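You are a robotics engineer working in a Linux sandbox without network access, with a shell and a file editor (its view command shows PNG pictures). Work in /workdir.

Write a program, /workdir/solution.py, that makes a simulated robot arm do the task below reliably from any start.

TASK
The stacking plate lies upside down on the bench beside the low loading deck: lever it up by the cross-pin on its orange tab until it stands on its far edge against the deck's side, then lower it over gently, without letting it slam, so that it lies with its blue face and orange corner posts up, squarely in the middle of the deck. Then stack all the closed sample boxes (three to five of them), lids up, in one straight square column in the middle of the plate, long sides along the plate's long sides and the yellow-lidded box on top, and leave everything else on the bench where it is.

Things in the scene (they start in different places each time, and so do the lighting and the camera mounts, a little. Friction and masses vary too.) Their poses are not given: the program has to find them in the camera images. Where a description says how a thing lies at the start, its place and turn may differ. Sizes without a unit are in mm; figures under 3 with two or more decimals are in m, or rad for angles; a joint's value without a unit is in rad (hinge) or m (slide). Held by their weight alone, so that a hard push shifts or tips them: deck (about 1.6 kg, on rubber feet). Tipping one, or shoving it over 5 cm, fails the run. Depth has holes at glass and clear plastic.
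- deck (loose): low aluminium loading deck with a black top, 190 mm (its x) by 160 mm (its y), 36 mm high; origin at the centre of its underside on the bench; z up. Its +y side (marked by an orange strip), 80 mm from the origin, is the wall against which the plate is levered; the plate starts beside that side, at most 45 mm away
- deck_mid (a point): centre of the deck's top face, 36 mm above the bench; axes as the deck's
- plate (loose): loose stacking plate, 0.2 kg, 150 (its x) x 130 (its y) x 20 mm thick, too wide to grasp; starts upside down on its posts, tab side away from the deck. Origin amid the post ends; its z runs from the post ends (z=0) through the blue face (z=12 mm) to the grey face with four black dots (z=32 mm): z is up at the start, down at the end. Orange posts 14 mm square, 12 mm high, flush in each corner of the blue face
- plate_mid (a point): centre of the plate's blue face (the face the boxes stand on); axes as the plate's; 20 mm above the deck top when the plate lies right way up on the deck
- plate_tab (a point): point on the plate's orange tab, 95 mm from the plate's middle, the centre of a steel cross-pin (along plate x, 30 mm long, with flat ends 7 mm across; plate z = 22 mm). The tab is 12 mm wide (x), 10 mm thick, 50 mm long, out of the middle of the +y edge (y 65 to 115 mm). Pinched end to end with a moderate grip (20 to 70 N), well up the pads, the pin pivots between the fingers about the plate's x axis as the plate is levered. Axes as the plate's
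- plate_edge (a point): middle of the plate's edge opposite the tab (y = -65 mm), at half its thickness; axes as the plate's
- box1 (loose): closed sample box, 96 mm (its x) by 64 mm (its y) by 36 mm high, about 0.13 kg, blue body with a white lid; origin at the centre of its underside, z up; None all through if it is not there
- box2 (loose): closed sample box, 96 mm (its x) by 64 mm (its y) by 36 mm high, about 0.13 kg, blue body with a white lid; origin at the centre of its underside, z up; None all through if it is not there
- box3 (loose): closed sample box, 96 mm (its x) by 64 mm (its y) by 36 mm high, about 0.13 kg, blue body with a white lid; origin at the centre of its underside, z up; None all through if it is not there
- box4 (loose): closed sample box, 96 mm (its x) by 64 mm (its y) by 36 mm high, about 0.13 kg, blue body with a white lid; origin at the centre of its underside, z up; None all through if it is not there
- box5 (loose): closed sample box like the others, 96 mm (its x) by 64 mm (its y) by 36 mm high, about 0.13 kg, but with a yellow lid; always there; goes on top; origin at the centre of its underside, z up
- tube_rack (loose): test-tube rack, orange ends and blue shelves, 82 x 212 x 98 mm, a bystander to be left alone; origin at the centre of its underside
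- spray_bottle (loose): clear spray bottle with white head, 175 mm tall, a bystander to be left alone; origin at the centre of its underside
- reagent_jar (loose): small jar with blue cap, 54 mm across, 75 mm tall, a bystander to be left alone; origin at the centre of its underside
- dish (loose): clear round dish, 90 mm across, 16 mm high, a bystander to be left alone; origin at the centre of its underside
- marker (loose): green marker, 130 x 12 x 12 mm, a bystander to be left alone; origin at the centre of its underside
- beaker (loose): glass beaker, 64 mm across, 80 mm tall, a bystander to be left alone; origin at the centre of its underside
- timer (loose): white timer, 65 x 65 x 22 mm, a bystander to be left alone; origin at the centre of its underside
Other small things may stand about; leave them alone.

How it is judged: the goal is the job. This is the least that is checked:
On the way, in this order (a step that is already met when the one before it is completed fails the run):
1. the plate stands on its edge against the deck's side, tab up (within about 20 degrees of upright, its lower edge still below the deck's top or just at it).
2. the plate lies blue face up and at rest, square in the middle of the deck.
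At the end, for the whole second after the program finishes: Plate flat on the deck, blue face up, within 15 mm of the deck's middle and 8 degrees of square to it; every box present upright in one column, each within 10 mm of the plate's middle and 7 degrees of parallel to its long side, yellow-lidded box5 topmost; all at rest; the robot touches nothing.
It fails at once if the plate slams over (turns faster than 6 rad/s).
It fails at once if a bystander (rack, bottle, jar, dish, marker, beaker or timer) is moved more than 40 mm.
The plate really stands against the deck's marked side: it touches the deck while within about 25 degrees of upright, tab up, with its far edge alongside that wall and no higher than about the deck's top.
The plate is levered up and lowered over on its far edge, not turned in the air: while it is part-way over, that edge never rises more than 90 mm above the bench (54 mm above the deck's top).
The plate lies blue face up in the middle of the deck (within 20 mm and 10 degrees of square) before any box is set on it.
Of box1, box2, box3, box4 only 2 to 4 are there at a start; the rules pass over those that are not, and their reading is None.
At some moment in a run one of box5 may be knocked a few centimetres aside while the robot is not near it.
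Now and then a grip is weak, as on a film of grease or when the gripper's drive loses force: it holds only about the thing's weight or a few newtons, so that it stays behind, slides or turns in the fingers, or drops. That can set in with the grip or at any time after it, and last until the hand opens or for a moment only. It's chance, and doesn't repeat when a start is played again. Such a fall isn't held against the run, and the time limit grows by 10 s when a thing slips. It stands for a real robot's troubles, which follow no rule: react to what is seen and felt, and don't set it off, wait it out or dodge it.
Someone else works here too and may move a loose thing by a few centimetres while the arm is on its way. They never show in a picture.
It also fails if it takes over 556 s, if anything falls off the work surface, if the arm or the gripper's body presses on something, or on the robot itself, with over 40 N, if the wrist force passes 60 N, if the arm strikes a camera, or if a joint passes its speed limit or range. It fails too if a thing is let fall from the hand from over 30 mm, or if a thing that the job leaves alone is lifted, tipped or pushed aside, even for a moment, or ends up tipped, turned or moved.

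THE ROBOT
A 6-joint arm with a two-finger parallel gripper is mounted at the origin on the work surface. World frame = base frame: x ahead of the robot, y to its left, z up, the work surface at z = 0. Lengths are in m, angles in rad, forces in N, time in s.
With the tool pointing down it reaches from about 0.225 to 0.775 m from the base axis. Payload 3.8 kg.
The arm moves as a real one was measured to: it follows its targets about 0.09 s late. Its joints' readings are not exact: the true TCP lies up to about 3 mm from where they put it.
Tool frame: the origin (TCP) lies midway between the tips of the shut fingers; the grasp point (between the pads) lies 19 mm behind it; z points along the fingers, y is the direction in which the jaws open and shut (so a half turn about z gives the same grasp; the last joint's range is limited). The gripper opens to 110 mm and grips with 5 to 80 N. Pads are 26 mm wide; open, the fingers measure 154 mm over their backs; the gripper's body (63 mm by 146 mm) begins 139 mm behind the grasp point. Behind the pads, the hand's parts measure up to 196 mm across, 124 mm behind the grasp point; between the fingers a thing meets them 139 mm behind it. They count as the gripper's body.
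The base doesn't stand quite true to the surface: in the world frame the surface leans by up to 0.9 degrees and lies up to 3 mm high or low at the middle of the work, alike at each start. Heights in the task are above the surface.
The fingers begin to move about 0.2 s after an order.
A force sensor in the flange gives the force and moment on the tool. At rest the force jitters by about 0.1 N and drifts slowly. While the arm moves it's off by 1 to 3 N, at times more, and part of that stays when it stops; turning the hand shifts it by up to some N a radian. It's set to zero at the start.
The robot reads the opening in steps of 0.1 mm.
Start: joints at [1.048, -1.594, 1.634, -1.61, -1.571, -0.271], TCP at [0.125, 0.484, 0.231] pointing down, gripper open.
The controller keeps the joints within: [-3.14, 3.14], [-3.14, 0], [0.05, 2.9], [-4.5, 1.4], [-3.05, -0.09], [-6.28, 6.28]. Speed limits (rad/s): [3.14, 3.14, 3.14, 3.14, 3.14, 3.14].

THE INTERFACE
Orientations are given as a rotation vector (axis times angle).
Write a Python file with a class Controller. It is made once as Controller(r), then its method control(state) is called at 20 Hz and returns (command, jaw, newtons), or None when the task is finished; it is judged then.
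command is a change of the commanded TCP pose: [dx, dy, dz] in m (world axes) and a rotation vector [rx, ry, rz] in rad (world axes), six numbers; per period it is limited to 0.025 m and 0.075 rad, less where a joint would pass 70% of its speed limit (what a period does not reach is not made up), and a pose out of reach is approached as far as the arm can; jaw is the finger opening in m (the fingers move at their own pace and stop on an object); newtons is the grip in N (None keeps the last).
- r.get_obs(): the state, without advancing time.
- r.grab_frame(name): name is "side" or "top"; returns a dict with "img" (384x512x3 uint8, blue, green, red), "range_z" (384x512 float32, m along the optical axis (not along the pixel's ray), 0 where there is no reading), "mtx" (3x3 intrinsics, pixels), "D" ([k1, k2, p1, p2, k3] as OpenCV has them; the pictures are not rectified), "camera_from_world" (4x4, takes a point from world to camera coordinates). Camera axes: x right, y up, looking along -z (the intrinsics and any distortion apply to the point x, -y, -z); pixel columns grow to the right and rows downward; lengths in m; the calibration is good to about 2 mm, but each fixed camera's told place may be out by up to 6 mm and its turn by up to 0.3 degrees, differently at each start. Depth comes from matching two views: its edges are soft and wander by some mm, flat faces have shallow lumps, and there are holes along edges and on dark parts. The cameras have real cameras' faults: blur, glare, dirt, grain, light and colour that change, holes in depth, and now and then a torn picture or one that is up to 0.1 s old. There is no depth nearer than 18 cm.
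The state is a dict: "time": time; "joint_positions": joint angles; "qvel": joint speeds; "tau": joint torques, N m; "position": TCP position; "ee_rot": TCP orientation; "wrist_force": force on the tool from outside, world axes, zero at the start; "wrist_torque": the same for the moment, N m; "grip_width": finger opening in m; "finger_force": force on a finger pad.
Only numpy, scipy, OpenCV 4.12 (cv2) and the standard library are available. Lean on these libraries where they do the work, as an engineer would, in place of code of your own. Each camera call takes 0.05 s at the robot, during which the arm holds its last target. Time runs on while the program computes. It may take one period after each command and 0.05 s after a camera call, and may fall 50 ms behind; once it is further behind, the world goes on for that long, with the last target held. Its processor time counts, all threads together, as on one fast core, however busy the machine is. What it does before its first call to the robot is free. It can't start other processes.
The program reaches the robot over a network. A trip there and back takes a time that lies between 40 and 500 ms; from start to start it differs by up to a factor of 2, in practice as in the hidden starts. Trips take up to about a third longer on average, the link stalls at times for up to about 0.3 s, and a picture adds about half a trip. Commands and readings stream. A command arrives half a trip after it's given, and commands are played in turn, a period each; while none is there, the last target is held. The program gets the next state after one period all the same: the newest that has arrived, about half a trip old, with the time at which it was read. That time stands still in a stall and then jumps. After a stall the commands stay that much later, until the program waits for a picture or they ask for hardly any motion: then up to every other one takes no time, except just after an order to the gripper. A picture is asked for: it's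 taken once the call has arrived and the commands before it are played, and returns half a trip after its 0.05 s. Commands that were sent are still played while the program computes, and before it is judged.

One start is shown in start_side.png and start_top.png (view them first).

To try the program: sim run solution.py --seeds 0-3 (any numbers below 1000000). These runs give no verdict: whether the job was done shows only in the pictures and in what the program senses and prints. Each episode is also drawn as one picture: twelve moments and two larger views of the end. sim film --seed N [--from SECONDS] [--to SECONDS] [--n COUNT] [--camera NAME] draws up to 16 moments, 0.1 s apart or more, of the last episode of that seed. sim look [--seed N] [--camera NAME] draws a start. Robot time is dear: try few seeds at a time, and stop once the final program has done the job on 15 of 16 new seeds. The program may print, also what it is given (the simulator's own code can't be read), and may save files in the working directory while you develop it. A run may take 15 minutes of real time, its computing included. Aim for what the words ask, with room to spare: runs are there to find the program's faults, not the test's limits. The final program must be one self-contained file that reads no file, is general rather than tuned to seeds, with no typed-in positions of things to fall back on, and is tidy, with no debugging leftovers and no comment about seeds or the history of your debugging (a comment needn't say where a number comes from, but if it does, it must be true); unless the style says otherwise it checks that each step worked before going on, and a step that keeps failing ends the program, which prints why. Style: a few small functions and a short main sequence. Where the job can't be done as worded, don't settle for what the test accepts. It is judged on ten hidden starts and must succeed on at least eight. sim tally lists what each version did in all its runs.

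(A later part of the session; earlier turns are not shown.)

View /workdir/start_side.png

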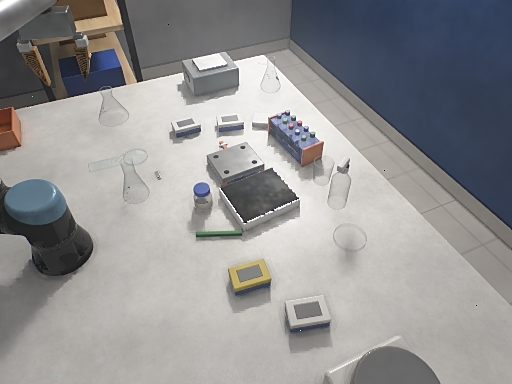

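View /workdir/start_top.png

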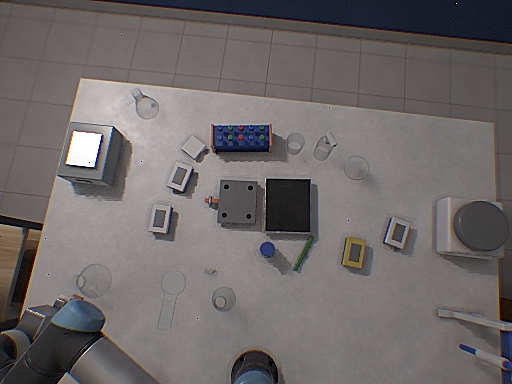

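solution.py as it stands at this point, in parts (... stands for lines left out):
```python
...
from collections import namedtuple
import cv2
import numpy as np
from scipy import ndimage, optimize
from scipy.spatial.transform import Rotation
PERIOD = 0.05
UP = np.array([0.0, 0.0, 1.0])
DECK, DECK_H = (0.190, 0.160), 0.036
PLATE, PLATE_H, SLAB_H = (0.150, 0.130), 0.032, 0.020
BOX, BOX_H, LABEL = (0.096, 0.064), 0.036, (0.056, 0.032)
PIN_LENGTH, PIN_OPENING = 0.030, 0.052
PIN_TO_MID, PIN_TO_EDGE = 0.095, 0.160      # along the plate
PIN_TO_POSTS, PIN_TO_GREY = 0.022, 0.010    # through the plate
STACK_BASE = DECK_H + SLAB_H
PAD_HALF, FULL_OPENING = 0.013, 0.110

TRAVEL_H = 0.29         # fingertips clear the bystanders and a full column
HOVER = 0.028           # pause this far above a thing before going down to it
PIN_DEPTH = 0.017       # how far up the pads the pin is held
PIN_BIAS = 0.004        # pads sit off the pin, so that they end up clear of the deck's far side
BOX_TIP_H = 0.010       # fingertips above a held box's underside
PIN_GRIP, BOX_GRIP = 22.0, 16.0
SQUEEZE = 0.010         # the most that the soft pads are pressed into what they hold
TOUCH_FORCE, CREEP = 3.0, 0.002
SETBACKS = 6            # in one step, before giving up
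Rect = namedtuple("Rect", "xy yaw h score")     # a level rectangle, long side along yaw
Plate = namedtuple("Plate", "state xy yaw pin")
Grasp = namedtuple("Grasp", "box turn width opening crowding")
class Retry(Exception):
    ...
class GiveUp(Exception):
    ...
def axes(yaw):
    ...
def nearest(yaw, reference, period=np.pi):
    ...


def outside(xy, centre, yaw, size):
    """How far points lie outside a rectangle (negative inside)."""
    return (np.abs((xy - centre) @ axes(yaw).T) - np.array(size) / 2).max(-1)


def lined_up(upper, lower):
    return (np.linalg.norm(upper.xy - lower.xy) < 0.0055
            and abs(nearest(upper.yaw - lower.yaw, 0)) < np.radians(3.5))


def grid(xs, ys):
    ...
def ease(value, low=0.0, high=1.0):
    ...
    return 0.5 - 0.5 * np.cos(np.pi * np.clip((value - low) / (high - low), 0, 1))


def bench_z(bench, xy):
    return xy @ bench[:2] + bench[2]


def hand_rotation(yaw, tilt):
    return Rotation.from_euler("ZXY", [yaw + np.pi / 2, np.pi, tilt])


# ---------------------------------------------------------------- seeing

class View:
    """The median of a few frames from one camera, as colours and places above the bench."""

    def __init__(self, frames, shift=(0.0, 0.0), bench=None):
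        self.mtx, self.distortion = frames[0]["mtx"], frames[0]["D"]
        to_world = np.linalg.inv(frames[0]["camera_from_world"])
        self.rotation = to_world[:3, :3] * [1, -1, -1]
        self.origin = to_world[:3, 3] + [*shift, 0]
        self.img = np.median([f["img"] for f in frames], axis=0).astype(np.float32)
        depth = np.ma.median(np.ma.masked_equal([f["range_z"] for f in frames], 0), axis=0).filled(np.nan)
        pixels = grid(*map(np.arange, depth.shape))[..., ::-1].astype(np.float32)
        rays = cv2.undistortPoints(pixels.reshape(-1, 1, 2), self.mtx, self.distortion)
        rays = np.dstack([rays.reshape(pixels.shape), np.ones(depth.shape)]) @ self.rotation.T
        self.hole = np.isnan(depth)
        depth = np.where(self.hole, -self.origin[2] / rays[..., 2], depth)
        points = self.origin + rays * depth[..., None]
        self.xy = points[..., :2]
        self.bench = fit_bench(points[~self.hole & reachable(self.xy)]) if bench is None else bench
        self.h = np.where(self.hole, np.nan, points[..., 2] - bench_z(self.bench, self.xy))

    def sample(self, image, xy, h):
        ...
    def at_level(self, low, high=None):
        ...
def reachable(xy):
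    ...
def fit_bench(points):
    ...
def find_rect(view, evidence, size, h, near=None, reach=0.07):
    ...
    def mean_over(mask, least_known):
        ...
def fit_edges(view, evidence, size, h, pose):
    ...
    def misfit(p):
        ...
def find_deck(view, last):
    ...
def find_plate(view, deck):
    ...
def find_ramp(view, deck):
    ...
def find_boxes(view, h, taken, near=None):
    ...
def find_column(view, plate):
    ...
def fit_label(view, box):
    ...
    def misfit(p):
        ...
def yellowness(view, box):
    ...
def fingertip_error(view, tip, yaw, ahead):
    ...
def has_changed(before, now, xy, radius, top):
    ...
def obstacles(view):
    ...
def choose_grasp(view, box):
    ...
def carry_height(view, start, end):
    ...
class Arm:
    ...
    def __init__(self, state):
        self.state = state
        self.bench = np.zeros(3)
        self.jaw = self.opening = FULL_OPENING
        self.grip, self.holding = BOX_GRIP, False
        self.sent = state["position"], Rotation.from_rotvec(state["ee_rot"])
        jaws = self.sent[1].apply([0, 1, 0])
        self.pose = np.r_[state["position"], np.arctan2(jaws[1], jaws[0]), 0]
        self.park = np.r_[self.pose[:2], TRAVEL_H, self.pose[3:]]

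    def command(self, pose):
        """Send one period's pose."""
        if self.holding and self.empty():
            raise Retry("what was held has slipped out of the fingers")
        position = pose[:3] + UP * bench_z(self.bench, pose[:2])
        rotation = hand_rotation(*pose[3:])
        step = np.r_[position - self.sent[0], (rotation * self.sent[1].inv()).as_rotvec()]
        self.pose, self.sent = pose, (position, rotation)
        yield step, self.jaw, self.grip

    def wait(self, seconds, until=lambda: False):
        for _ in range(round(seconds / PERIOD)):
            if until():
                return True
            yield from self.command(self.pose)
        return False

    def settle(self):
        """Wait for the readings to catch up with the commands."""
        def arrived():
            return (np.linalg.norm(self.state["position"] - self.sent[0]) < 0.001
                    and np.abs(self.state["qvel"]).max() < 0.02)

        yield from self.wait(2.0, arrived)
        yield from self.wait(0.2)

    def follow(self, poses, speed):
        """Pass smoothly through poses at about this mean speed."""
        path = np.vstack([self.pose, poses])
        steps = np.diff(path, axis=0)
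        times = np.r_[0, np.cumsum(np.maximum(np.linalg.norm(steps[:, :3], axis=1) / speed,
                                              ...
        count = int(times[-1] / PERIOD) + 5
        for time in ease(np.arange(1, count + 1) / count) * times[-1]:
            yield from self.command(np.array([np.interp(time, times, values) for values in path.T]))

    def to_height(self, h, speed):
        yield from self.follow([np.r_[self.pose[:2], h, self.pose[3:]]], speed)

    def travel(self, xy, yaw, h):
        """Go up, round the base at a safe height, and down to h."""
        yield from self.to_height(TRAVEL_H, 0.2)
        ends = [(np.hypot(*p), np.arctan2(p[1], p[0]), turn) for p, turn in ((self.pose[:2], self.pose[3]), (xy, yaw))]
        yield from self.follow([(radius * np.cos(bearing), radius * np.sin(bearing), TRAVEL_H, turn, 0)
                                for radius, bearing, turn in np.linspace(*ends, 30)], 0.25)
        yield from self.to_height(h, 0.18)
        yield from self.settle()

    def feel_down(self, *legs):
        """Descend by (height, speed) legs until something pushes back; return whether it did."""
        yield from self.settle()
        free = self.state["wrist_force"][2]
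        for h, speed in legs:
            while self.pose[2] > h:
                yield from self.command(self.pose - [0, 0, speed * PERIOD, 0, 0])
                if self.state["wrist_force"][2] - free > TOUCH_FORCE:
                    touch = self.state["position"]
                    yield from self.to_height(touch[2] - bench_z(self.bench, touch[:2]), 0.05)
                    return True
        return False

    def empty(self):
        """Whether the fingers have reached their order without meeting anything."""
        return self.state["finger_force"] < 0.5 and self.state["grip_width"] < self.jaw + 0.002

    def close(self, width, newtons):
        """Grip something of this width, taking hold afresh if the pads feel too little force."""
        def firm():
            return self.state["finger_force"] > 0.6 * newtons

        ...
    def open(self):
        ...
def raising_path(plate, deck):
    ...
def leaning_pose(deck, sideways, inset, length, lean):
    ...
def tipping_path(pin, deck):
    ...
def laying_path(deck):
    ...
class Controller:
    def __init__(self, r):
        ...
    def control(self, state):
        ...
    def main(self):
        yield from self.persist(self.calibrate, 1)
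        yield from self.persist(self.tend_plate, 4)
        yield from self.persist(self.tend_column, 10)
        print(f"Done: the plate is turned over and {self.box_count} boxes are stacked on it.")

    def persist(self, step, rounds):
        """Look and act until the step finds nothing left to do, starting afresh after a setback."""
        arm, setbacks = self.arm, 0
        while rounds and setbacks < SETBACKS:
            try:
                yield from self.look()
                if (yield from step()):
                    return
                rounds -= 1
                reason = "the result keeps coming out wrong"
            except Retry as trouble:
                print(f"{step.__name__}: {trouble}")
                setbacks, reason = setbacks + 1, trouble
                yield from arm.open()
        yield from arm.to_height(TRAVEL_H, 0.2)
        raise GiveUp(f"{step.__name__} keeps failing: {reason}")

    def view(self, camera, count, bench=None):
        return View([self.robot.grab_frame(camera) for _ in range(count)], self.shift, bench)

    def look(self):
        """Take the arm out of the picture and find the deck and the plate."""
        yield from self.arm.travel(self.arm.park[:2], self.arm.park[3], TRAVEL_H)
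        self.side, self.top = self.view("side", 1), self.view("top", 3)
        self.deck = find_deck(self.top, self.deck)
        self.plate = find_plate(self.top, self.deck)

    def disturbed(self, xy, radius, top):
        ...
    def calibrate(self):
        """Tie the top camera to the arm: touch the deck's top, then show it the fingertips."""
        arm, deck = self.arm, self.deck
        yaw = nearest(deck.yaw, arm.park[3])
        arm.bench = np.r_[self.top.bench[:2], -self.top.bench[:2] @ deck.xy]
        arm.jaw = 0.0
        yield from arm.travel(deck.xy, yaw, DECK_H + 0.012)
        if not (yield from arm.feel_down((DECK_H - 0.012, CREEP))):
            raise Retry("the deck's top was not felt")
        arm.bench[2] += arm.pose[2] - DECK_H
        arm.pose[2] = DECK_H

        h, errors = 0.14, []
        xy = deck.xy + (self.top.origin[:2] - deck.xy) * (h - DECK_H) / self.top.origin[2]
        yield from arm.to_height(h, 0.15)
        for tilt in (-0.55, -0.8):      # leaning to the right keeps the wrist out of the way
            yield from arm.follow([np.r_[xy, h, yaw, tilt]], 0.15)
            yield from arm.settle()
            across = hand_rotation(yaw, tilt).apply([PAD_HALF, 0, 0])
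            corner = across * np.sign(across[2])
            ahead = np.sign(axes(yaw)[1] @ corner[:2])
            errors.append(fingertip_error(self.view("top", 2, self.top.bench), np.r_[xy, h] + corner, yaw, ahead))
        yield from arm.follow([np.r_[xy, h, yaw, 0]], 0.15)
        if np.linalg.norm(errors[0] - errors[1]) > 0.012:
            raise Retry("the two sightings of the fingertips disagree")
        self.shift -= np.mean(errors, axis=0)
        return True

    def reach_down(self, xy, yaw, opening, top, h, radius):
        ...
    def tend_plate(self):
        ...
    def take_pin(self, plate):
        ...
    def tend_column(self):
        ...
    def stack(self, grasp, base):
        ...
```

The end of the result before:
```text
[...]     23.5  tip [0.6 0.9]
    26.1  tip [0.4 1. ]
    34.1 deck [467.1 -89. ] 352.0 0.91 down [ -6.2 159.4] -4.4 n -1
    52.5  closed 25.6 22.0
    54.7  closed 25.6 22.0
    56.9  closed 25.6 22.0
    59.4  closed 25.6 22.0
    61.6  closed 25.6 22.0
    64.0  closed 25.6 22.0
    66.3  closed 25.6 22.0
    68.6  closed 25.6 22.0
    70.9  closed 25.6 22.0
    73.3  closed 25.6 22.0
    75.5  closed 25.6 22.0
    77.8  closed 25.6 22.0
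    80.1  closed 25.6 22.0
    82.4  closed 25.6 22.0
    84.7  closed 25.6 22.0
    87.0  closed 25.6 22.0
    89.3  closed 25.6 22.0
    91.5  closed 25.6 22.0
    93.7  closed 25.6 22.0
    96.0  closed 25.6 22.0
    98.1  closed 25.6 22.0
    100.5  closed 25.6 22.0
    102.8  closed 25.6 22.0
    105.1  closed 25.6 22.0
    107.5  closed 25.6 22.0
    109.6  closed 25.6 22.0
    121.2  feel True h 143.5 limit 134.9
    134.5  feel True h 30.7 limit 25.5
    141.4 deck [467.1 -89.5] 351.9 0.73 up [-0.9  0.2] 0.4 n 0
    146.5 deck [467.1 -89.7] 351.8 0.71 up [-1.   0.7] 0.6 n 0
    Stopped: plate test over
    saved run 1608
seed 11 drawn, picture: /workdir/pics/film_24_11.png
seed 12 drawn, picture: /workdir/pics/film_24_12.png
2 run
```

```bash
cd /workdir; python3 - <<'E'
s=open('solution.py').read()
def rep(a,b):
    global s
    assert a in s,a
    s=s.replace(a,b)
rep('''            if until():
                return True
            yield from self.command(self.pose)
''','''            yield from self.command(self.pose)
            if until():
                return True
''')
rep('''        yield from self.wait(2.0, arrived)
        yield from self.wait(0.2)
''','''        if not (yield from self.wait(3.0, arrived)):
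            self.sent = self.measured()     # the next command then makes up what the controller cut off
            if not (yield from self.wait(3.0, arrived)):
                raise Retry("the arm does not get to where it is sent")
        yield from self.wait(0.2)
''')
rep('''self.sent = state["position"], Rotation.from_rotvec(state["ee_rot"])''','''self.sent = self.measured()''')
rep('''    def command(self, pose):''','''    def measured(self):
        return self.state["position"], Rotation.from_rotvec(self.state["ee_rot"])

    def command(self, pose):''')
a=s.index('    def travel(self'); b=s.index('    def empty(self')
s=s[:a]+'''    def rise(self):
        yield from self.to_height(travel_height(np.hypot(*self.pose[:2])), 0.2)

    def travel(self, xy, yaw, h):
        """Go up, round the base at a safe height, and down to h."""
        yield from self.rise()
        start, end = [(np.hypot(*p), np.arctan2(p[1], p[0])) for p in (self.pose[:2], xy)]
        path = [(radius * np.cos(bearing), radius * np.sin(bearing), travel_height(radius), turn, 0)
                for radius, bearing, turn in np.linspace((*start, self.pose[3]), (*end, yaw), 30)]
        yield from self.follow(path, 0.25)
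        yield from self.to_height(h, 0.18)
        yield from self.settle()

    def feel_down(self, *legs):
        """Descend by (height, speed) legs until something keeps pushing back; return whether it did."""
        yield from self.settle()
        free = self.state["wrist_force"][2]
        for h, speed in legs:
            while self.pose[2] > h:
                yield from self.command(self.pose - [0, 0, speed * PERIOD, 0, 0])
                if self.state["wrist_force"][2] - free > TOUCH_FORCE:
                    touch = self.state["position"]
                    if not (yield from self.wait(0.2, lambda: self.state["wrist_force"][2] - free < TOUCH_FORCE / 2)):
                        yield from self.to_height(touch[2] - bench_z(self.bench, touch[:2]), 0.05)
                        return True
        return False

'''+s[b:]
rep('''def hand_rotation(''','''def travel_height(radius):
    """Fingertip height that clears the bystanders and a full column; less at the edge of reach."""
    return np.interp(radius, [0.73, 0.79], [0.29, 0.21])


def hand_rotation(''')
rep("TRAVEL_H = 0.29         # fingertips clear the bystanders and a full column\n","")
rep("self.park = np.r_[self.pose[:2], TRAVEL_H, self.pose[3:]]","self.park_xy, self.park_yaw = self.pose[:2], self.pose[3]")
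rep("self.arm.travel(self.arm.park[:2], self.arm.park[3], TRAVEL_H)","arm.travel(arm.park_xy, arm.park_yaw, travel_height(np.hypot(*arm.park_xy)))")
rep('''find the deck and the plate."""
''','''find the deck and the plate."""
        arm = self.arm
''')
rep("arm.park[3]","arm.park_yaw")
rep("yield from arm.to_height(TRAVEL_H, 0.2)","yield from arm.rise()")
rep('0.6 * newtons','0.5 * newtons')
rep('''        return View([self.robot.grab_frame(camera) for _ in range(count)], self.shift, bench)''','''        frames = [self.robot.grab_frame(camera) for _ in range(count)]
        return View(frames, self.shift if camera == "top" else (0, 0), bench)''')
rep("def __init__(self, frames, shift=(0.0, 0.0), bench=None):","def __init__(self, frames, shift, bench=None):")
rep('''        else:
            return True

    def stack''','''        else:
            print(f"Done: {stacked} boxes stacked, yellow on top. The plate is {misalignment(plate, deck)} "
                  f"off the deck's middle, the top box {misalignment(topmost, plate)} off the plate's.")
            return True

    def stack''')
rep('''        print(f"Done: the plate is turned over and {self.box_count} boxes are stacked on it.")
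''','')
a=s.index('def lined_up'); b=s.index('def grid(')
s=s[:a]+'''def offset(upper, lower):
    """Distance in mm and turn in degrees between two rectangles."""
    return 1000 * np.linalg.norm(upper.xy - lower.xy), abs(np.degrees(nearest(upper.yaw - lower.yaw, 0)))


def lined_up(upper, lower):
    distance, turn = offset(upper, lower)
    return distance < 5.5 and turn < 3.5


'''+s[b:]
a=s.index('            print(f"Done: {stacked}'); b=s.index('            return True\n\n    def stack')
s=s[:a]+'''            print("Done: {} boxes stacked, yellow on top. Plate {:.1f} mm, {:.1f} deg off the deck; top box "
                  "{:.1f} mm, {:.1f} deg off the plate.".format(stacked, *offset(plate, deck), *offset(topmost, plate)))
'''+s[b:]
open('solution.py','w').write(s)
E
cat solution.py; awk 'length>120' solution.py
```

```text
"""Lever the stacking plate over onto the deck, then stack the sample boxes on it.

Places are (x, y, h): the robot's x and y, and the height above the bench. A hand pose is
(x, y, h, yaw, tilt): the jaws open along yaw, and tilt leans the hand about that line.
Everything that takes time is a generator which yields one command a period.
"""
from collections import namedtuple

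import cv2
import numpy as np
from scipy import ndimage, optimize
from scipy.spatial.transform import Rotation

PERIOD = 0.05
UP = np.array([0.0, 0.0, 1.0])

DECK, DECK_H = (0.190, 0.160), 0.036
PLATE, PLATE_H, SLAB_H = (0.150, 0.130), 0.032, 0.020
BOX, BOX_H, LABEL = (0.096, 0.064), 0.036, (0.056, 0.032)
PIN_LENGTH, PIN_OPENING = 0.030, 0.052
PIN_TO_MID, PIN_TO_EDGE = 0.095, 0.160      # along the plate
PIN_TO_POSTS, PIN_TO_GREY = 0.022, 0.010    # through the plate
STACK_BASE = DECK_H + SLAB_H
PAD_HALF, FULL_OPENING = 0.013, 0.110

HOVER = 0.028           # pause this far above a thing before going down to it
PIN_DEPTH = 0.017       # how far up the pads the pin is held
PIN_BIAS = 0.004        # pads sit off the pin, so that they end up clear of the deck's far side
BOX_TIP_H = 0.010       # fingertips above a held box's underside
PIN_GRIP, BOX_GRIP = 22.0, 16.0
SQUEEZE = 0.010         # the most that the soft pads are pressed into what they hold
TOUCH_FORCE, CREEP = 3.0, 0.002
SETBACKS = 6            # in one step, before giving up

Rect = namedtuple("Rect", "xy yaw h score")     # a level rectangle, long side along yaw
Plate = namedtuple("Plate", "state xy yaw pin")
Grasp = namedtuple("Grasp", "box turn width opening crowding")


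class Retry(Exception):
    """A step went wrong in a way that a fresh look may put right."""


class GiveUp(Exception):
    """The job cannot go on."""


# ---------------------------------------------------------------- geometry

def axes(yaw):
    """Rows are the x and y axes of a frame turned by yaw."""
    return np.array([[np.cos(yaw), np.sin(yaw)], [-np.sin(yaw), np.cos(yaw)]])


def nearest(yaw, reference, period=np.pi):
    """The equivalent of yaw that lies closest to reference."""
    return reference + (yaw - reference + period / 2) % period - period / 2


def outside(xy, centre, yaw, size):
    """How far points lie outside a rectangle (negative inside)."""
    return (np.abs((xy - centre) @ axes(yaw).T) - np.array(size) / 2).max(-1)


def offset(upper, lower):
    """Distance in mm and turn in degrees between two rectangles."""
    return 1000 * np.linalg.norm(upper.xy - lower.xy), abs(np.degrees(nearest(upper.yaw - lower.yaw, 0)))


def lined_up(upper, lower):
    distance, turn = offset(upper, lower)
    return distance < 5.5 and turn < 3.5


def grid(xs, ys):
    return np.stack(np.meshgrid(xs, ys, indexing="ij"), -1)


def ease(value, low=0.0, high=1.0):
    """Rises smoothly from 0 at low to 1 at high."""
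    return 0.5 - 0.5 * np.cos(np.pi * np.clip((value - low) / (high - low), 0, 1))


def bench_z(bench, xy):
    return xy @ bench[:2] + bench[2]


def travel_height(radius):
    """Fingertip height that clears the bystanders and a full column; less at the edge of reach."""
    return np.interp(radius, [0.73, 0.79], [0.29, 0.21])


def hand_rotation(yaw, tilt):
    return Rotation.from_euler("ZXY", [yaw + np.pi / 2, np.pi, tilt])


# ---------------------------------------------------------------- seeing

class View:
    """The median of a few frames from one camera, as colours and places above the bench."""

    def __init__(self, frames, shift, bench=None):
        self.mtx, self.distortion = frames[0]["mtx"], frames[0]["D"]
        to_world = np.linalg.inv(frames[0]["camera_from_world"])
        self.rotation = to_world[:3, :3] * [1, -1, -1]
        self.origin = to_world[:3, 3] + [*shift, 0]
        self.img = np.median([f["img"] for f in frames], axis=0).astype(np.float32)
        depth = np.ma.median(np.ma.masked_equal([f["range_z"] for f in frames], 0), axis=0).filled(np.nan)
        pixels = grid(*map(np.arange, depth.shape))[..., ::-1].astype(np.float32)
        rays = cv2.undistortPoints(pixels.reshape(-1, 1, 2), self.mtx, self.distortion)
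        rays = np.dstack([rays.reshape(pixels.shape), np.ones(depth.shape)]) @ self.rotation.T
        self.hole = np.isnan(depth)
        depth = np.where(self.hole, -self.origin[2] / rays[..., 2], depth)
        points = self.origin + rays * depth[..., None]
        self.xy = points[..., :2]
        self.bench = fit_bench(points[~self.hole & reachable(self.xy)]) if bench is None else bench
        self.h = np.where(self.hole, np.nan, points[..., 2] - bench_z(self.bench, self.xy))

    def sample(self, image, xy, h):
        """Values of an image where the places xy (rows by columns by 2), at height h, appear."""
        local = (np.dstack([xy, bench_z(self.bench, xy) + h]) - self.origin) @ self.rotation
        pixels = cv2.projectPoints(local.reshape(-1, 3), np.zeros(3), np.zeros(3), self.mtx, self.distortion)[0]
        return cv2.remap(image, pixels.reshape(xy.shape).astype(np.float32), None, cv2.INTER_LINEAR)

    def at_level(self, low, high=None):
        """+1 where the surface is at height low, -1 where it is not, NaN where that is unknown.

        Given high, heights up to it count too, and anything taller merely hides the view.
        """
        if high is None:
            off = np.abs(self.h - low)
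        else:
            off = np.where(self.h > high, np.nan, low - self.h)
        return np.clip((0.012 - off) / 0.006, -1, 1).astype(np.float32)


def reachable(xy):
    radius = np.linalg.norm(xy, axis=-1)
    return (radius > 0.225) & (radius < 0.79) & (xy[..., 0] > 0.15)


def fit_bench(points):
    """Slopes and offset of the plane through the bench's points."""
    terms = np.c_[points[:, :2], np.ones(len(points))]
    plane = np.array([0, 0, np.median(points[:, 2])])
    for tolerance in (0.015, 0.008, 0.005):
        keep = np.abs(terms @ plane - points[:, 2]) < tolerance
        plane = np.linalg.lstsq(terms[keep], points[keep, 2], rcond=None)[0]
    return plane


def find_rect(view, evidence, size, h, near=None, reach=0.07):
    """The rectangle at height h that best fits an evidence image; a perfect one scores 1."""
    step, ring = 0.004, 0.012
    if near is None:
        places = grid(np.arange(0.05, 0.9, step), np.arange(-0.8, 0.8, step))
        allowed = reachable(places)
    else:
        span = np.arange(-reach - max(size), reach + max(size), step)
        places = near + grid(span, span)
        allowed = np.linalg.norm(places - near, axis=-1) < reach
    plan = view.sample(evidence, places, h)
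    plan = np.dstack([np.nan_to_num(plan), np.isfinite(plan)]).astype(np.float32)

    def mean_over(mask, least_known):
        total, known = cv2.split(cv2.filter2D(plan, -1, mask / mask.sum()))
        return total / np.maximum(known, least_known)

    half = int((np.hypot(*size) / 2 + 2 * ring) / step)
    offsets = grid(*[np.arange(-half, half + 1) * step] * 2)
    candidates = []
    for yaw in np.arange(0, np.pi, np.pi / 24):
        gap = outside(offsets, 0, yaw, size)
        scores = (mean_over(gap <= 0, 0.3) - mean_over((gap > 0) & (gap <= ring), 0.8)) / 2
        best = np.unravel_index(np.where(allowed, scores, -1).argmax(), scores.shape)
        candidates.append((scores[best], *places[best], yaw))
    score, *pose = max(candidates)
    return Rect(*fit_edges(view, evidence, size, h, pose), h, score)


def fit_edges(view, evidence, size, h, pose):
    """Refine (x, y, yaw) so that the evidence falls off right at a rectangle's edges."""
    span = np.arange(-0.75 * max(size), 0.75 * max(size), 0.002)
    offsets = grid(span, span)
    values = view.sample(evidence, pose[:2] + offsets, h)
    band = (np.abs(outside(offsets, 0, pose[2], size)) < 0.014) & np.isfinite(values)

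    def misfit(p):
        return values[band] + np.tanh(outside(offsets[band], p[:2], p[2], size) / 0.004)

    p = optimize.least_squares(misfit, [0, 0, pose[2]], x_scale=[0.01, 0.01, 0.1], max_nfev=30).x
    return pose[:2] + p[:2], p[2]


def find_deck(view, last):
    """The deck, +y towards the plate: known first by its black top, then by where it last was."""
    if last:
        deck = find_rect(view, view.at_level(DECK_H, DECK_H + 0.010), DECK, DECK_H, last.xy)
        return deck._replace(yaw=nearest(deck.yaw, last.yaw))
    grey = view.img.mean(-1)
    dark = grey < 0.5 * np.median(grey[reachable(view.xy)])
    deck = find_rect(view, np.where(dark, view.at_level(DECK_H), -1), DECK, DECK_H)
    if deck.score < 0.5:
        raise Retry("the deck is not to be seen")
    deck = find_deck(view, deck)
    plate_side = axes(deck.yaw)[1] @ (find_plate(view, deck).xy - deck.xy)
    return deck._replace(yaw=deck.yaw + np.pi * (plate_side < 0))


def find_plate(view, deck):
    """The plate: 'down' beside the deck, 'standing' on its edge, 'up' on the deck, or 'leaning'."""
    beside = np.where(outside(view.xy, deck.xy, deck.yaw, DECK) > 0, view.at_level(PLATE_H), -1)
    fits = {
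        "down": find_rect(view, beside, PLATE, PLATE_H, deck.xy, 0.26),
        "standing": find_rect(view, view.at_level(PLATE[1]), (PLATE[0], SLAB_H), PLATE[1], deck.xy, 0.16),
        "up": find_rect(view, view.at_level(STACK_BASE + 0.002, STACK_BASE + 0.016), PLATE, STACK_BASE, deck.xy, 0.12),
    }
    if all(rect.score < 0.7 for rect in fits.values()):
        fits["leaning"] = find_ramp(view, deck)
    state, rect = max(fits.items(), key=lambda fit: fit[1].score)
    if rect.score < 0.45:
        raise Retry("the plate is not to be seen")
    yaw = nearest(rect.yaw, deck.yaw)
    if state == "down" and axes(yaw)[1] @ (rect.xy - deck.xy) < 0:
        yaw += np.pi
    out = axes(yaw)[1]
    if state == "leaning":
        face = (outside(view.xy, rect.xy, yaw, (0.11, 0.085)) < 0) & ~view.hole
        rise, middle = np.polyfit((view.xy[face] - rect.xy) @ out, view.h[face], 1)
        along, h = [0, middle] + np.array([-PIN_TO_MID, PIN_TO_GREY - SLAB_H]) @ axes(np.arctan(rise))
    else:
        along, h = {"down": (PIN_TO_MID, PIN_TO_POSTS), "standing": (0, PIN_TO_EDGE),
                    "up": (-PIN_TO_MID, DECK_H + PIN_TO_GREY)}[state]
    return Plate(state, rect.xy, yaw, np.r_[rect.xy + along * out, h])


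def find_ramp(view, deck):
    """The blue face as a fall can leave it, sloping from the bench up over the deck's edge."""
    from_wall = (view.xy - deck.xy) @ axes(deck.yaw)[1] - DECK[1] / 2
    fits = []
    for slope in np.arange(0.28, 0.6, 0.06):
        face = view.at_level(DECK_H + SLAB_H / np.cos(slope) - from_wall * np.tan(slope))
        middle = PLATE[1] / 2 * np.sin(slope) + SLAB_H * np.cos(slope)
        fits.append(find_rect(view, face, (PLATE[0], PLATE[1] * np.cos(slope)), middle, deck.xy, 0.16))
    return max(fits, key=lambda fit: fit.score)


def find_boxes(view, h, taken, near=None):
    """All lids at height h, away from the (centre, yaw, size) rectangles already taken."""
    evidence, boxes = view.at_level(h), []
    while True:
        for rectangle in taken + [(box.xy, box.yaw, BOX) for box in boxes[-1:]]:
            evidence[outside(view.xy, *rectangle) < 0.003] = -1
        box = find_rect(view, evidence, BOX, h, near)
        if box.score < 0.6:
            return boxes
        boxes.append(fit_label(view, box))


def find_column(view, plate):
    """How many boxes are on the plate, and the topmost of them."""
    footprint = outside(view.xy, plate.xy, plate.yaw, BOX) < 0
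    count = round((np.nanpercentile(view.h[footprint], 85) - STACK_BASE) / BOX_H)
    if count == 0:
        return 0, None
    lids = find_boxes(view, STACK_BASE + count * BOX_H, [], plate.xy)
    if not lids:
        raise Retry("what lies on the plate is not a level box")
    return count, lids[0]


def fit_label(view, box):
    """Sharpen a box's pose on the grey label in its lid, if that shows clearly."""
    offsets = grid(np.linspace(-0.040, 0.040, 41), np.linspace(-0.026, 0.026, 27))
    pattern = np.tanh(outside(offsets, 0, 0, LABEL) / 0.002).ravel()
    green = view.img[..., 1].copy()

    def misfit(p):
        seen = view.sample(green, box.xy + p[:2] + offsets @ axes(box.yaw + p[2]), box.h)
        return -np.corrcoef(seen.ravel(), pattern)[0, 1]

    simplex = np.vstack([np.zeros(3), np.diag([0.002, 0.002, 0.04])])
    fit = optimize.minimize(misfit, np.zeros(3), method="Nelder-Mead",
                            options={"initial_simplex": simplex, "xatol": 1e-3, "fatol": 1e-3})
    return box._replace(xy=box.xy + fit.x[:2], yaw=box.yaw + fit.x[2]) if fit.fun < -0.6 else box


def yellowness(view, box):
    offsets = grid(np.linspace(-0.040, 0.040, 21), np.array([-0.024, 0.024]))
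    blue, green, red = view.sample(view.img, box.xy + offsets @ axes(box.yaw), box.h).mean((0, 1))
    return 1 - 2 * blue / (green + red)


def fingertip_error(view, tip, yaw, ahead):
    """Seen minus expected (x, y) of the shut fingers' point, which shows orange on the black deck."""
    span = np.arange(-0.025, 0.025, 0.0005)
    offsets = grid(span, span)
    frame = axes(yaw) * ahead
    orange = view.sample(view.img[..., 2] - view.img[..., 0], tip[:2] + offsets @ frame, tip[2])
    low, high = np.percentile(orange, [30, 97])
    labels, count = ndimage.label(orange > low + 0.4 * (high - low))
    if high - low < 10 or not count:
        raise Retry("the fingertips do not show against the deck")
    finger = offsets[labels == np.bincount(labels[labels > 0]).argmax()]
    point = finger[:, 1].max()
    return np.array([finger[finger[:, 1] > point - 0.008, 0].mean(), point]) @ frame


def has_changed(before, now, xy, radius, top):
    """Whether anything no higher than top has moved within radius of xy, apart from the arm."""
    arm = ndimage.binary_dilation(now.h > top + 0.014, iterations=4)
    near = (np.linalg.norm(before.xy - xy, axis=-1) < radius) & (before.h < top + 0.014)
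    changed = ndimage.binary_opening(near & ~arm & (np.abs(now.h - before.h) > 0.016), np.ones((2, 2)))
    return changed.sum() > 20


def obstacles(view):
    """Places and heights of all that stands on the bench, and how much to believe each point."""
    glass = ndimage.binary_opening(view.hole, iterations=2)
    found = glass | (view.h > 0.007)
    return view.xy[found], np.where(glass, 0.1, view.h)[found], np.where(glass, 0.3, 1.0)[found]


def choose_grasp(view, box):
    """Across the box's width, unless the fingers have clearly more room at its ends."""
    xy, h, weight = obstacles(view)
    rise = h - (box.h - BOX_H + BOX_TIP_H)
    camera = view.origin
    at_lid = camera[:2] + (xy - camera[:2]) * ((camera[2] - box.h) / (camera[2] - h))[:, None]
    own = (outside(np.array([xy, at_lid]), box.xy, box.yaw, BOX) < 0.009).any(0)    # soft edges included
    grasps = []
    for turn, width, handicap in ((np.pi / 2, BOX[1], 0), (0, BOX[0], 4)):
        opening = min(width + 0.018, FULL_OPENING)
        along, across = np.abs((xy - box.xy) @ axes(box.yaw + turn).T).T
        finger_back = opening / 2 + np.interp(rise, [0, 0.04, 0.12], [0.004, 0.022, 0.043])
< truncated lines 336-375 >
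...ep, self.jaw, self.grip

    def wait(self, seconds, until=lambda: False):
        for _ in range(round(seconds / PERIOD)):
            yield from self.command(self.pose)
            if until():
                return True
        return False

    def settle(self):
        """Wait for the readings to catch up with the commands."""
        def arrived():
            return (np.linalg.norm(self.state["position"] - self.sent[0]) < 0.001
                    and np.abs(self.state["qvel"]).max() < 0.02)

        if not (yield from self.wait(3.0, arrived)):
            self.sent = self.measured()     # the next command then makes up what the controller cut off
            if not (yield from self.wait(3.0, arrived)):
                raise Retry("the arm does not get to where it is sent")
        yield from self.wait(0.2)

    def follow(self, poses, speed):
        """Pass smoothly through poses at about this mean speed."""
        path = np.vstack([self.pose, poses])
        steps = np.diff(path, axis=0)
        times = np.r_[0, np.cumsum(np.maximum(np.linalg.norm(steps[:, :3], axis=1) / speed,
                                              np.linalg.norm(steps[:, 3:], axis=1) / 0.7))]
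        count = int(times[-1] / PERIOD) + 5
        for time in ease(np.arange(1, count + 1) / count) * times[-1]:
            yield from self.command(np.array([np.interp(time, times, values) for values in path.T]))

    def to_height(self, h, speed):
        yield from self.follow([np.r_[self.pose[:2], h, self.pose[3:]]], speed)

    def rise(self):
        yield from self.to_height(travel_height(np.hypot(*self.pose[:2])), 0.2)

    def travel(self, xy, yaw, h):
        """Go up, round the base at a safe height, and down to h."""
        yield from self.rise()
        start, end = [(np.hypot(*p), np.arctan2(p[1], p[0])) for p in (self.pose[:2], xy)]
        path = [(radius * np.cos(bearing), radius * np.sin(bearing), travel_height(radius), turn, 0)
                for radius, bearing, turn in np.linspace((*start, self.pose[3]), (*end, yaw), 30)]
        yield from self.follow(path, 0.25)
        yield from self.to_height(h, 0.18)
        yield from self.settle()

    def feel_down(self, *legs):
        """Descend by (height, speed) legs until something keeps pushing back; return whether it did."""
        yield from self.settle()
        free = self.state["wrist_force"][2]
        for h, speed in legs:
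            while self.pose[2] > h:
                yield from self.command(self.pose - [0, 0, speed * PERIOD, 0, 0])
                if self.state["wrist_force"][2] - free > TOUCH_FORCE:
                    touch = self.state["position"]
                    if not (yield from self.wait(0.2, lambda: self.state["wrist_force"][2] - free < TOUCH_FORCE / 2)):
                        yield from self.to_height(touch[2] - bench_z(self.bench, touch[:2]), 0.05)
                        return True
        return False

    def empty(self):
        """Whether the fingers have reached their order without meeting anything."""
        return self.state["finger_force"] < 0.5 and self.state["grip_width"] < self.jaw + 0.002

    def close(self, width, newtons):
        """Grip something of this width, taking hold afresh if the pads feel too little force."""
        def firm():
            return self.state["finger_force"] > 0.5 * newtons

        for _ in range(3):
            self.jaw, self.grip = width - SQUEEZE, newtons
            yield from self.wait(2.0, firm)
            yield from self.wait(0.4)
            if self.empty() or self.state["grip_width"] > width + 0.004:
                raise Retry(f"the fingers shut to {self.state['grip_width']:.3f} m instead of {width:.3f} m")
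            if firm():
                self.holding = True
                return
            print("The grip is weak: taking hold again.")
            yield from self.open()
        raise Retry("the grip stays weak")

    def open(self):
        self.jaw, self.holding = self.opening, False
        yield from self.wait(3.0, lambda: abs(self.state["grip_width"] - self.opening) < 0.002)


# ---------------------------------------------------------------- the plate's way over

def raising_path(plate, deck):
    """Pin poses that turn the plate up on its far edge, squaring it and bringing it to the wall."""
    start = plate.xy - PLATE[1] / 2 * axes(plate.yaw)[1]
    sideways = axes(deck.yaw)[0] @ (start - deck.xy)
    end = deck.xy + np.array([sideways, DECK[1] / 2 + PLATE_H - 0.002]) @ axes(deck.yaw)
    radius, first = np.hypot(PIN_TO_EDGE, PIN_TO_POSTS), np.arctan2(PIN_TO_POSTS, PIN_TO_EDGE)
    path = []
    for angle in np.linspace(first, first + np.pi / 2, 40):
        share = ease(angle, 0.25, 0.75)
        yaw = plate.yaw + share * (deck.yaw - plate.yaw)
        xy = start + share * (end - start) + radius * np.cos(angle) * axes(yaw)[1]
        h = radius * np.sin(min(angle, np.pi / 2)) + 0.002 * ease(angle, 0.8, np.pi / 2)
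        path.append(np.r_[xy, h, yaw, 0])
    return np.array(path)


def leaning_pose(deck, sideways, inset, length, lean):
    """Pin pose with the grey face resting inset from the wall, length below the pin, lean from upright."""
    y = DECK[1] / 2 - inset - length * np.sin(lean) + PIN_TO_GREY * np.cos(lean)
    h = DECK_H + length * np.cos(lean) + PIN_TO_GREY * np.sin(lean)
    return np.r_[deck.xy + np.array([sideways, y]) @ axes(deck.yaw), h, deck.yaw, 0]


def tipping_path(pin, deck):
    """Pin poses that tip the standing plate over the deck's edge and draw its far edge onto the top."""
    sideways = axes(deck.yaw)[0] @ (pin[:2] - deck.xy)
    return np.array([leaning_pose(deck, sideways * (1 - ease(lean, 0.5, 1.2)), 0,
                                  PIN_TO_EDGE - DECK_H * (1 - ease(lean, -0.1, 1.3)), lean)
                     for lean in np.linspace(0.05, 1.2, 30)])


def laying_path(deck):
    """Pin poses that centre the sloping plate on the deck and lower it until it is almost flat."""
    return np.array([leaning_pose(deck, 0, (DECK[1] - PLATE[1]) / 2, PIN_TO_EDGE, lean)
                     for lean in np.linspace(1.35, 1.48, 5)])


# ---------------------------------------------------------------- the job

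class Controller:
    def __init__(self, r):
        self.robot = r
        self.arm = Arm(r.get_obs())
        self.shift = np.zeros(2)    # from the top camera's x and y to the robot's
        self.top = self.side = self.deck = self.plate = None
        self.box_count = 0
        self.script = self.main()

    def control(self, state):
        self.arm.state = state
        try:
            return next(self.script, None)
        except GiveUp as reason:
            print("Stopped:", reason)
            return None

    def main(self):
        yield from self.persist(self.calibrate, 1)
        yield from self.persist(self.tend_plate, 4)
        yield from self.persist(self.tend_column, 10)

    def persist(self, step, rounds):
        """Look and act until the step finds nothing left to do, starting afresh after a setback."""
        arm, setbacks = self.arm, 0
        while rounds and setbacks < SETBACKS:
            try:
                yield from self.look()
                if (yield from step()):
                    return
                rounds -= 1
                reason = "the result keeps coming out wrong"
            except Retry as trouble:
                print(f"{step.__name__}: {trouble}")
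                setbacks, reason = setbacks + 1, trouble
                yield from arm.open()
        yield from arm.rise()
        raise GiveUp(f"{step.__name__} keeps failing: {reason}")

    def view(self, camera, count, bench=None):
        frames = [self.robot.grab_frame(camera) for _ in range(count)]
        return View(frames, self.shift if camera == "top" else (0, 0), bench)

    def look(self):
        """Take the arm out of the picture and find the deck and the plate."""
        arm = self.arm
        yield from arm.travel(arm.park_xy, arm.park_yaw, travel_height(np.hypot(*arm.park_xy)))
        self.side, self.top = self.view("side", 1), self.view("top", 3)
        self.deck = find_deck(self.top, self.deck)
        self.plate = find_plate(self.top, self.deck)

    def disturbed(self, xy, radius, top):
        """Whether the side camera shows a change around xy since the last look."""
        return has_changed(self.side, self.view("side", 1, self.side.bench), xy, radius, top)

    def calibrate(self):
        """Tie the top camera to the arm: touch the deck's top, then show it the fingertips."""
        arm, deck = self.arm, self.deck
        yaw = nearest(deck.yaw, arm.park_yaw)
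        arm.bench = np.r_[self.top.bench[:2], -self.top.bench[:2] @ deck.xy]
        arm.jaw = 0.0
        yield from arm.travel(deck.xy, yaw, DECK_H + 0.012)
        if not (yield from arm.feel_down((DECK_H - 0.012, CREEP))):
            raise Retry("the deck's top was not felt")
        arm.bench[2] += arm.pose[2] - DECK_H
        arm.pose[2] = DECK_H

        h, errors = 0.14, []
        xy = deck.xy + (self.top.origin[:2] - deck.xy) * (h - DECK_H) / self.top.origin[2]
        yield from arm.to_height(h, 0.15)
        for tilt in (-0.55, -0.8):      # leaning to the right keeps the wrist out of the way
            yield from arm.follow([np.r_[xy, h, yaw, tilt]], 0.15)
            yield from arm.settle()
            across = hand_rotation(yaw, tilt).apply([PAD_HALF, 0, 0])
            corner = across * np.sign(across[2])
            ahead = np.sign(axes(yaw)[1] @ corner[:2])
            errors.append(fingertip_error(self.view("top", 2, self.top.bench), np.r_[xy, h] + corner, yaw, ahead))
        yield from arm.follow([np.r_[xy, h, yaw, 0]], 0.15)
        if np.linalg.norm(errors[0] - errors[1]) > 0.012:
            raise Retry("the two sightings of the fingertips disagree")
        self.shift -= np.mean(errors, axis=0)
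        return True

    def reach_down(self, xy, yaw, opening, top, h, radius):
        """Put the open fingers round a thing, making sure on the way that it is still there."""
        arm = self.arm
        arm.jaw = arm.opening = opening
        yield from arm.travel(xy, nearest(yaw, arm.park_yaw), top + HOVER)
        if self.disturbed(xy, radius, top):
            raise Retry("something has moved since the last look")
        yield from arm.to_height(top + 0.005, 0.06)
        if (yield from arm.feel_down((top - 0.006, 0.003), (h, 0.012))):
            raise Retry("the fingers met something on the way down")

    def tend_plate(self):
        """Bring the plate, from wherever it is, to lie blue face up in the middle of the deck."""
        arm, deck, plate = self.arm, self.deck, self.plate
        if plate.state == "up" and lined_up(plate, deck):
            return True
        hold = yield from self.take_pin(plate)
        if plate.state == "down":
            yield from arm.follow(raising_path(plate, deck) + hold, 0.03)
            if not (yield from arm.feel_down((PIN_TO_EDGE + hold[2] - 0.008, CREEP))):
                raise Retry("the plate's edge was not felt on the bench")
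            hold[2] = arm.pose[2] - PIN_TO_EDGE
            yield from arm.wait(0.5)
        if plate.state in ("down", "standing"):
            yield from arm.follow(tipping_path(arm.pose - hold, deck) + hold, 0.035)
        else:
            yield from arm.to_height(arm.pose[2] + 0.025, 0.03)
        yield from arm.follow(laying_path(deck) + hold, 0.025)
        flat = DECK_H + PIN_TO_GREY + hold[2]
        yield from arm.feel_down((flat + 0.005, 0.006), (flat - 0.004, CREEP))
        yield from arm.open()

    def take_pin(self, plate):
        """Pinch the pin end to end; return the hand's pose less the pin's."""
        over_deck = plate.state in ("up", "leaning")
        depth = min(PIN_DEPTH, plate.pin[2] - DECK_H - 0.0015) if over_deck else PIN_DEPTH
        hand = plate.pin - np.r_[PIN_BIAS * axes(plate.yaw)[1], depth]
        top = plate.pin[2] + (0.020 if plate.state == "standing" else PIN_TO_GREY)
        yield from self.reach_down(hand[:2], plate.yaw, PIN_OPENING, top, hand[2], 0.2)
        yield from self.arm.close(PIN_LENGTH, PIN_GRIP)
        return self.arm.pose - np.r_[plate.pin, plate.yaw, 0]

    def tend_column(self):
        """Square the top box of the column if it needs it, or else add the next one."""
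        view, deck, plate = self.top, self.deck, self.plate
        if plate.state != "up":
            raise Retry("the plate is no longer seen flat on the deck")
        stacked, topmost = find_column(view, plate)
        height = STACK_BASE + stacked * BOX_H
        loose = find_boxes(view, BOX_H, [(deck.xy, deck.yaw, DECK)])
        self.box_count = max(self.box_count, stacked + len(loose))
        if topmost and not lined_up(topmost, plate):
            yield from self.stack(choose_grasp(view, topmost), height - BOX_H)
        elif stacked + len(loose) < self.box_count or any(yellowness(view, box) < -0.6 for box in loose):
            raise Retry("a box is missing or no longer lies lid up")
        elif loose:
            loose.sort(key=lambda box: yellowness(view, box))
            grasps = [choose_grasp(view, box) for box in loose[:-1] or loose]
            yield from self.stack(min(grasps, key=lambda grasp: grasp.crowding), height)
        elif not topmost or yellowness(view, topmost) < 0.25:
            raise Retry("no box is left, but the yellow lid is not on top")
        else:
            print("Done: {} boxes stacked, yellow on top. Plate {:.1f} mm, {:.1f} deg off the deck; top box "
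                  "{:.1f} mm, {:.1f} deg off the plate.".format(stacked, *offset(plate, deck), *offset(topmost, plate)))
            return True

    def stack(self, grasp, base):
        """Pick a box up and set it down over the plate's middle, on a surface at height base."""
        arm, box = self.arm, grasp.box
        yield from self.reach_down(box.xy, box.yaw + grasp.turn, grasp.opening, box.h,
                                   box.h - BOX_H + BOX_TIP_H, 0.1)
        yield from arm.close(grasp.width, BOX_GRIP)
        rest = base + BOX_TIP_H
        carry = rest + HOVER
        if box.h < base + BOX_H / 2:
            carry = max(carry, carry_height(self.top, box.xy, self.plate.xy) + BOX_TIP_H)
        yield from arm.to_height(carry, 0.1)
        yaw = nearest(self.plate.yaw + grasp.turn, arm.pose[3])
        yield from arm.follow([np.r_[self.plate.xy, carry, yaw, 0]], 0.15)
        yield from arm.to_height(rest + HOVER, 0.08)
        yield from arm.settle()
        if self.disturbed(self.plate.xy, 0.15, base):
            yield from self.look()
            yield from arm.travel(self.plate.xy, nearest(self.plate.yaw + grasp.turn, yaw), rest + HOVER)
        if not (yield from arm.feel_down((base + BOX_H - 0.002, 0.003), (rest + 0.006, 0.008), (rest - 0.008, CREEP))):
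            raise Retry("the box was not felt to land")
        yield from arm.open()
```

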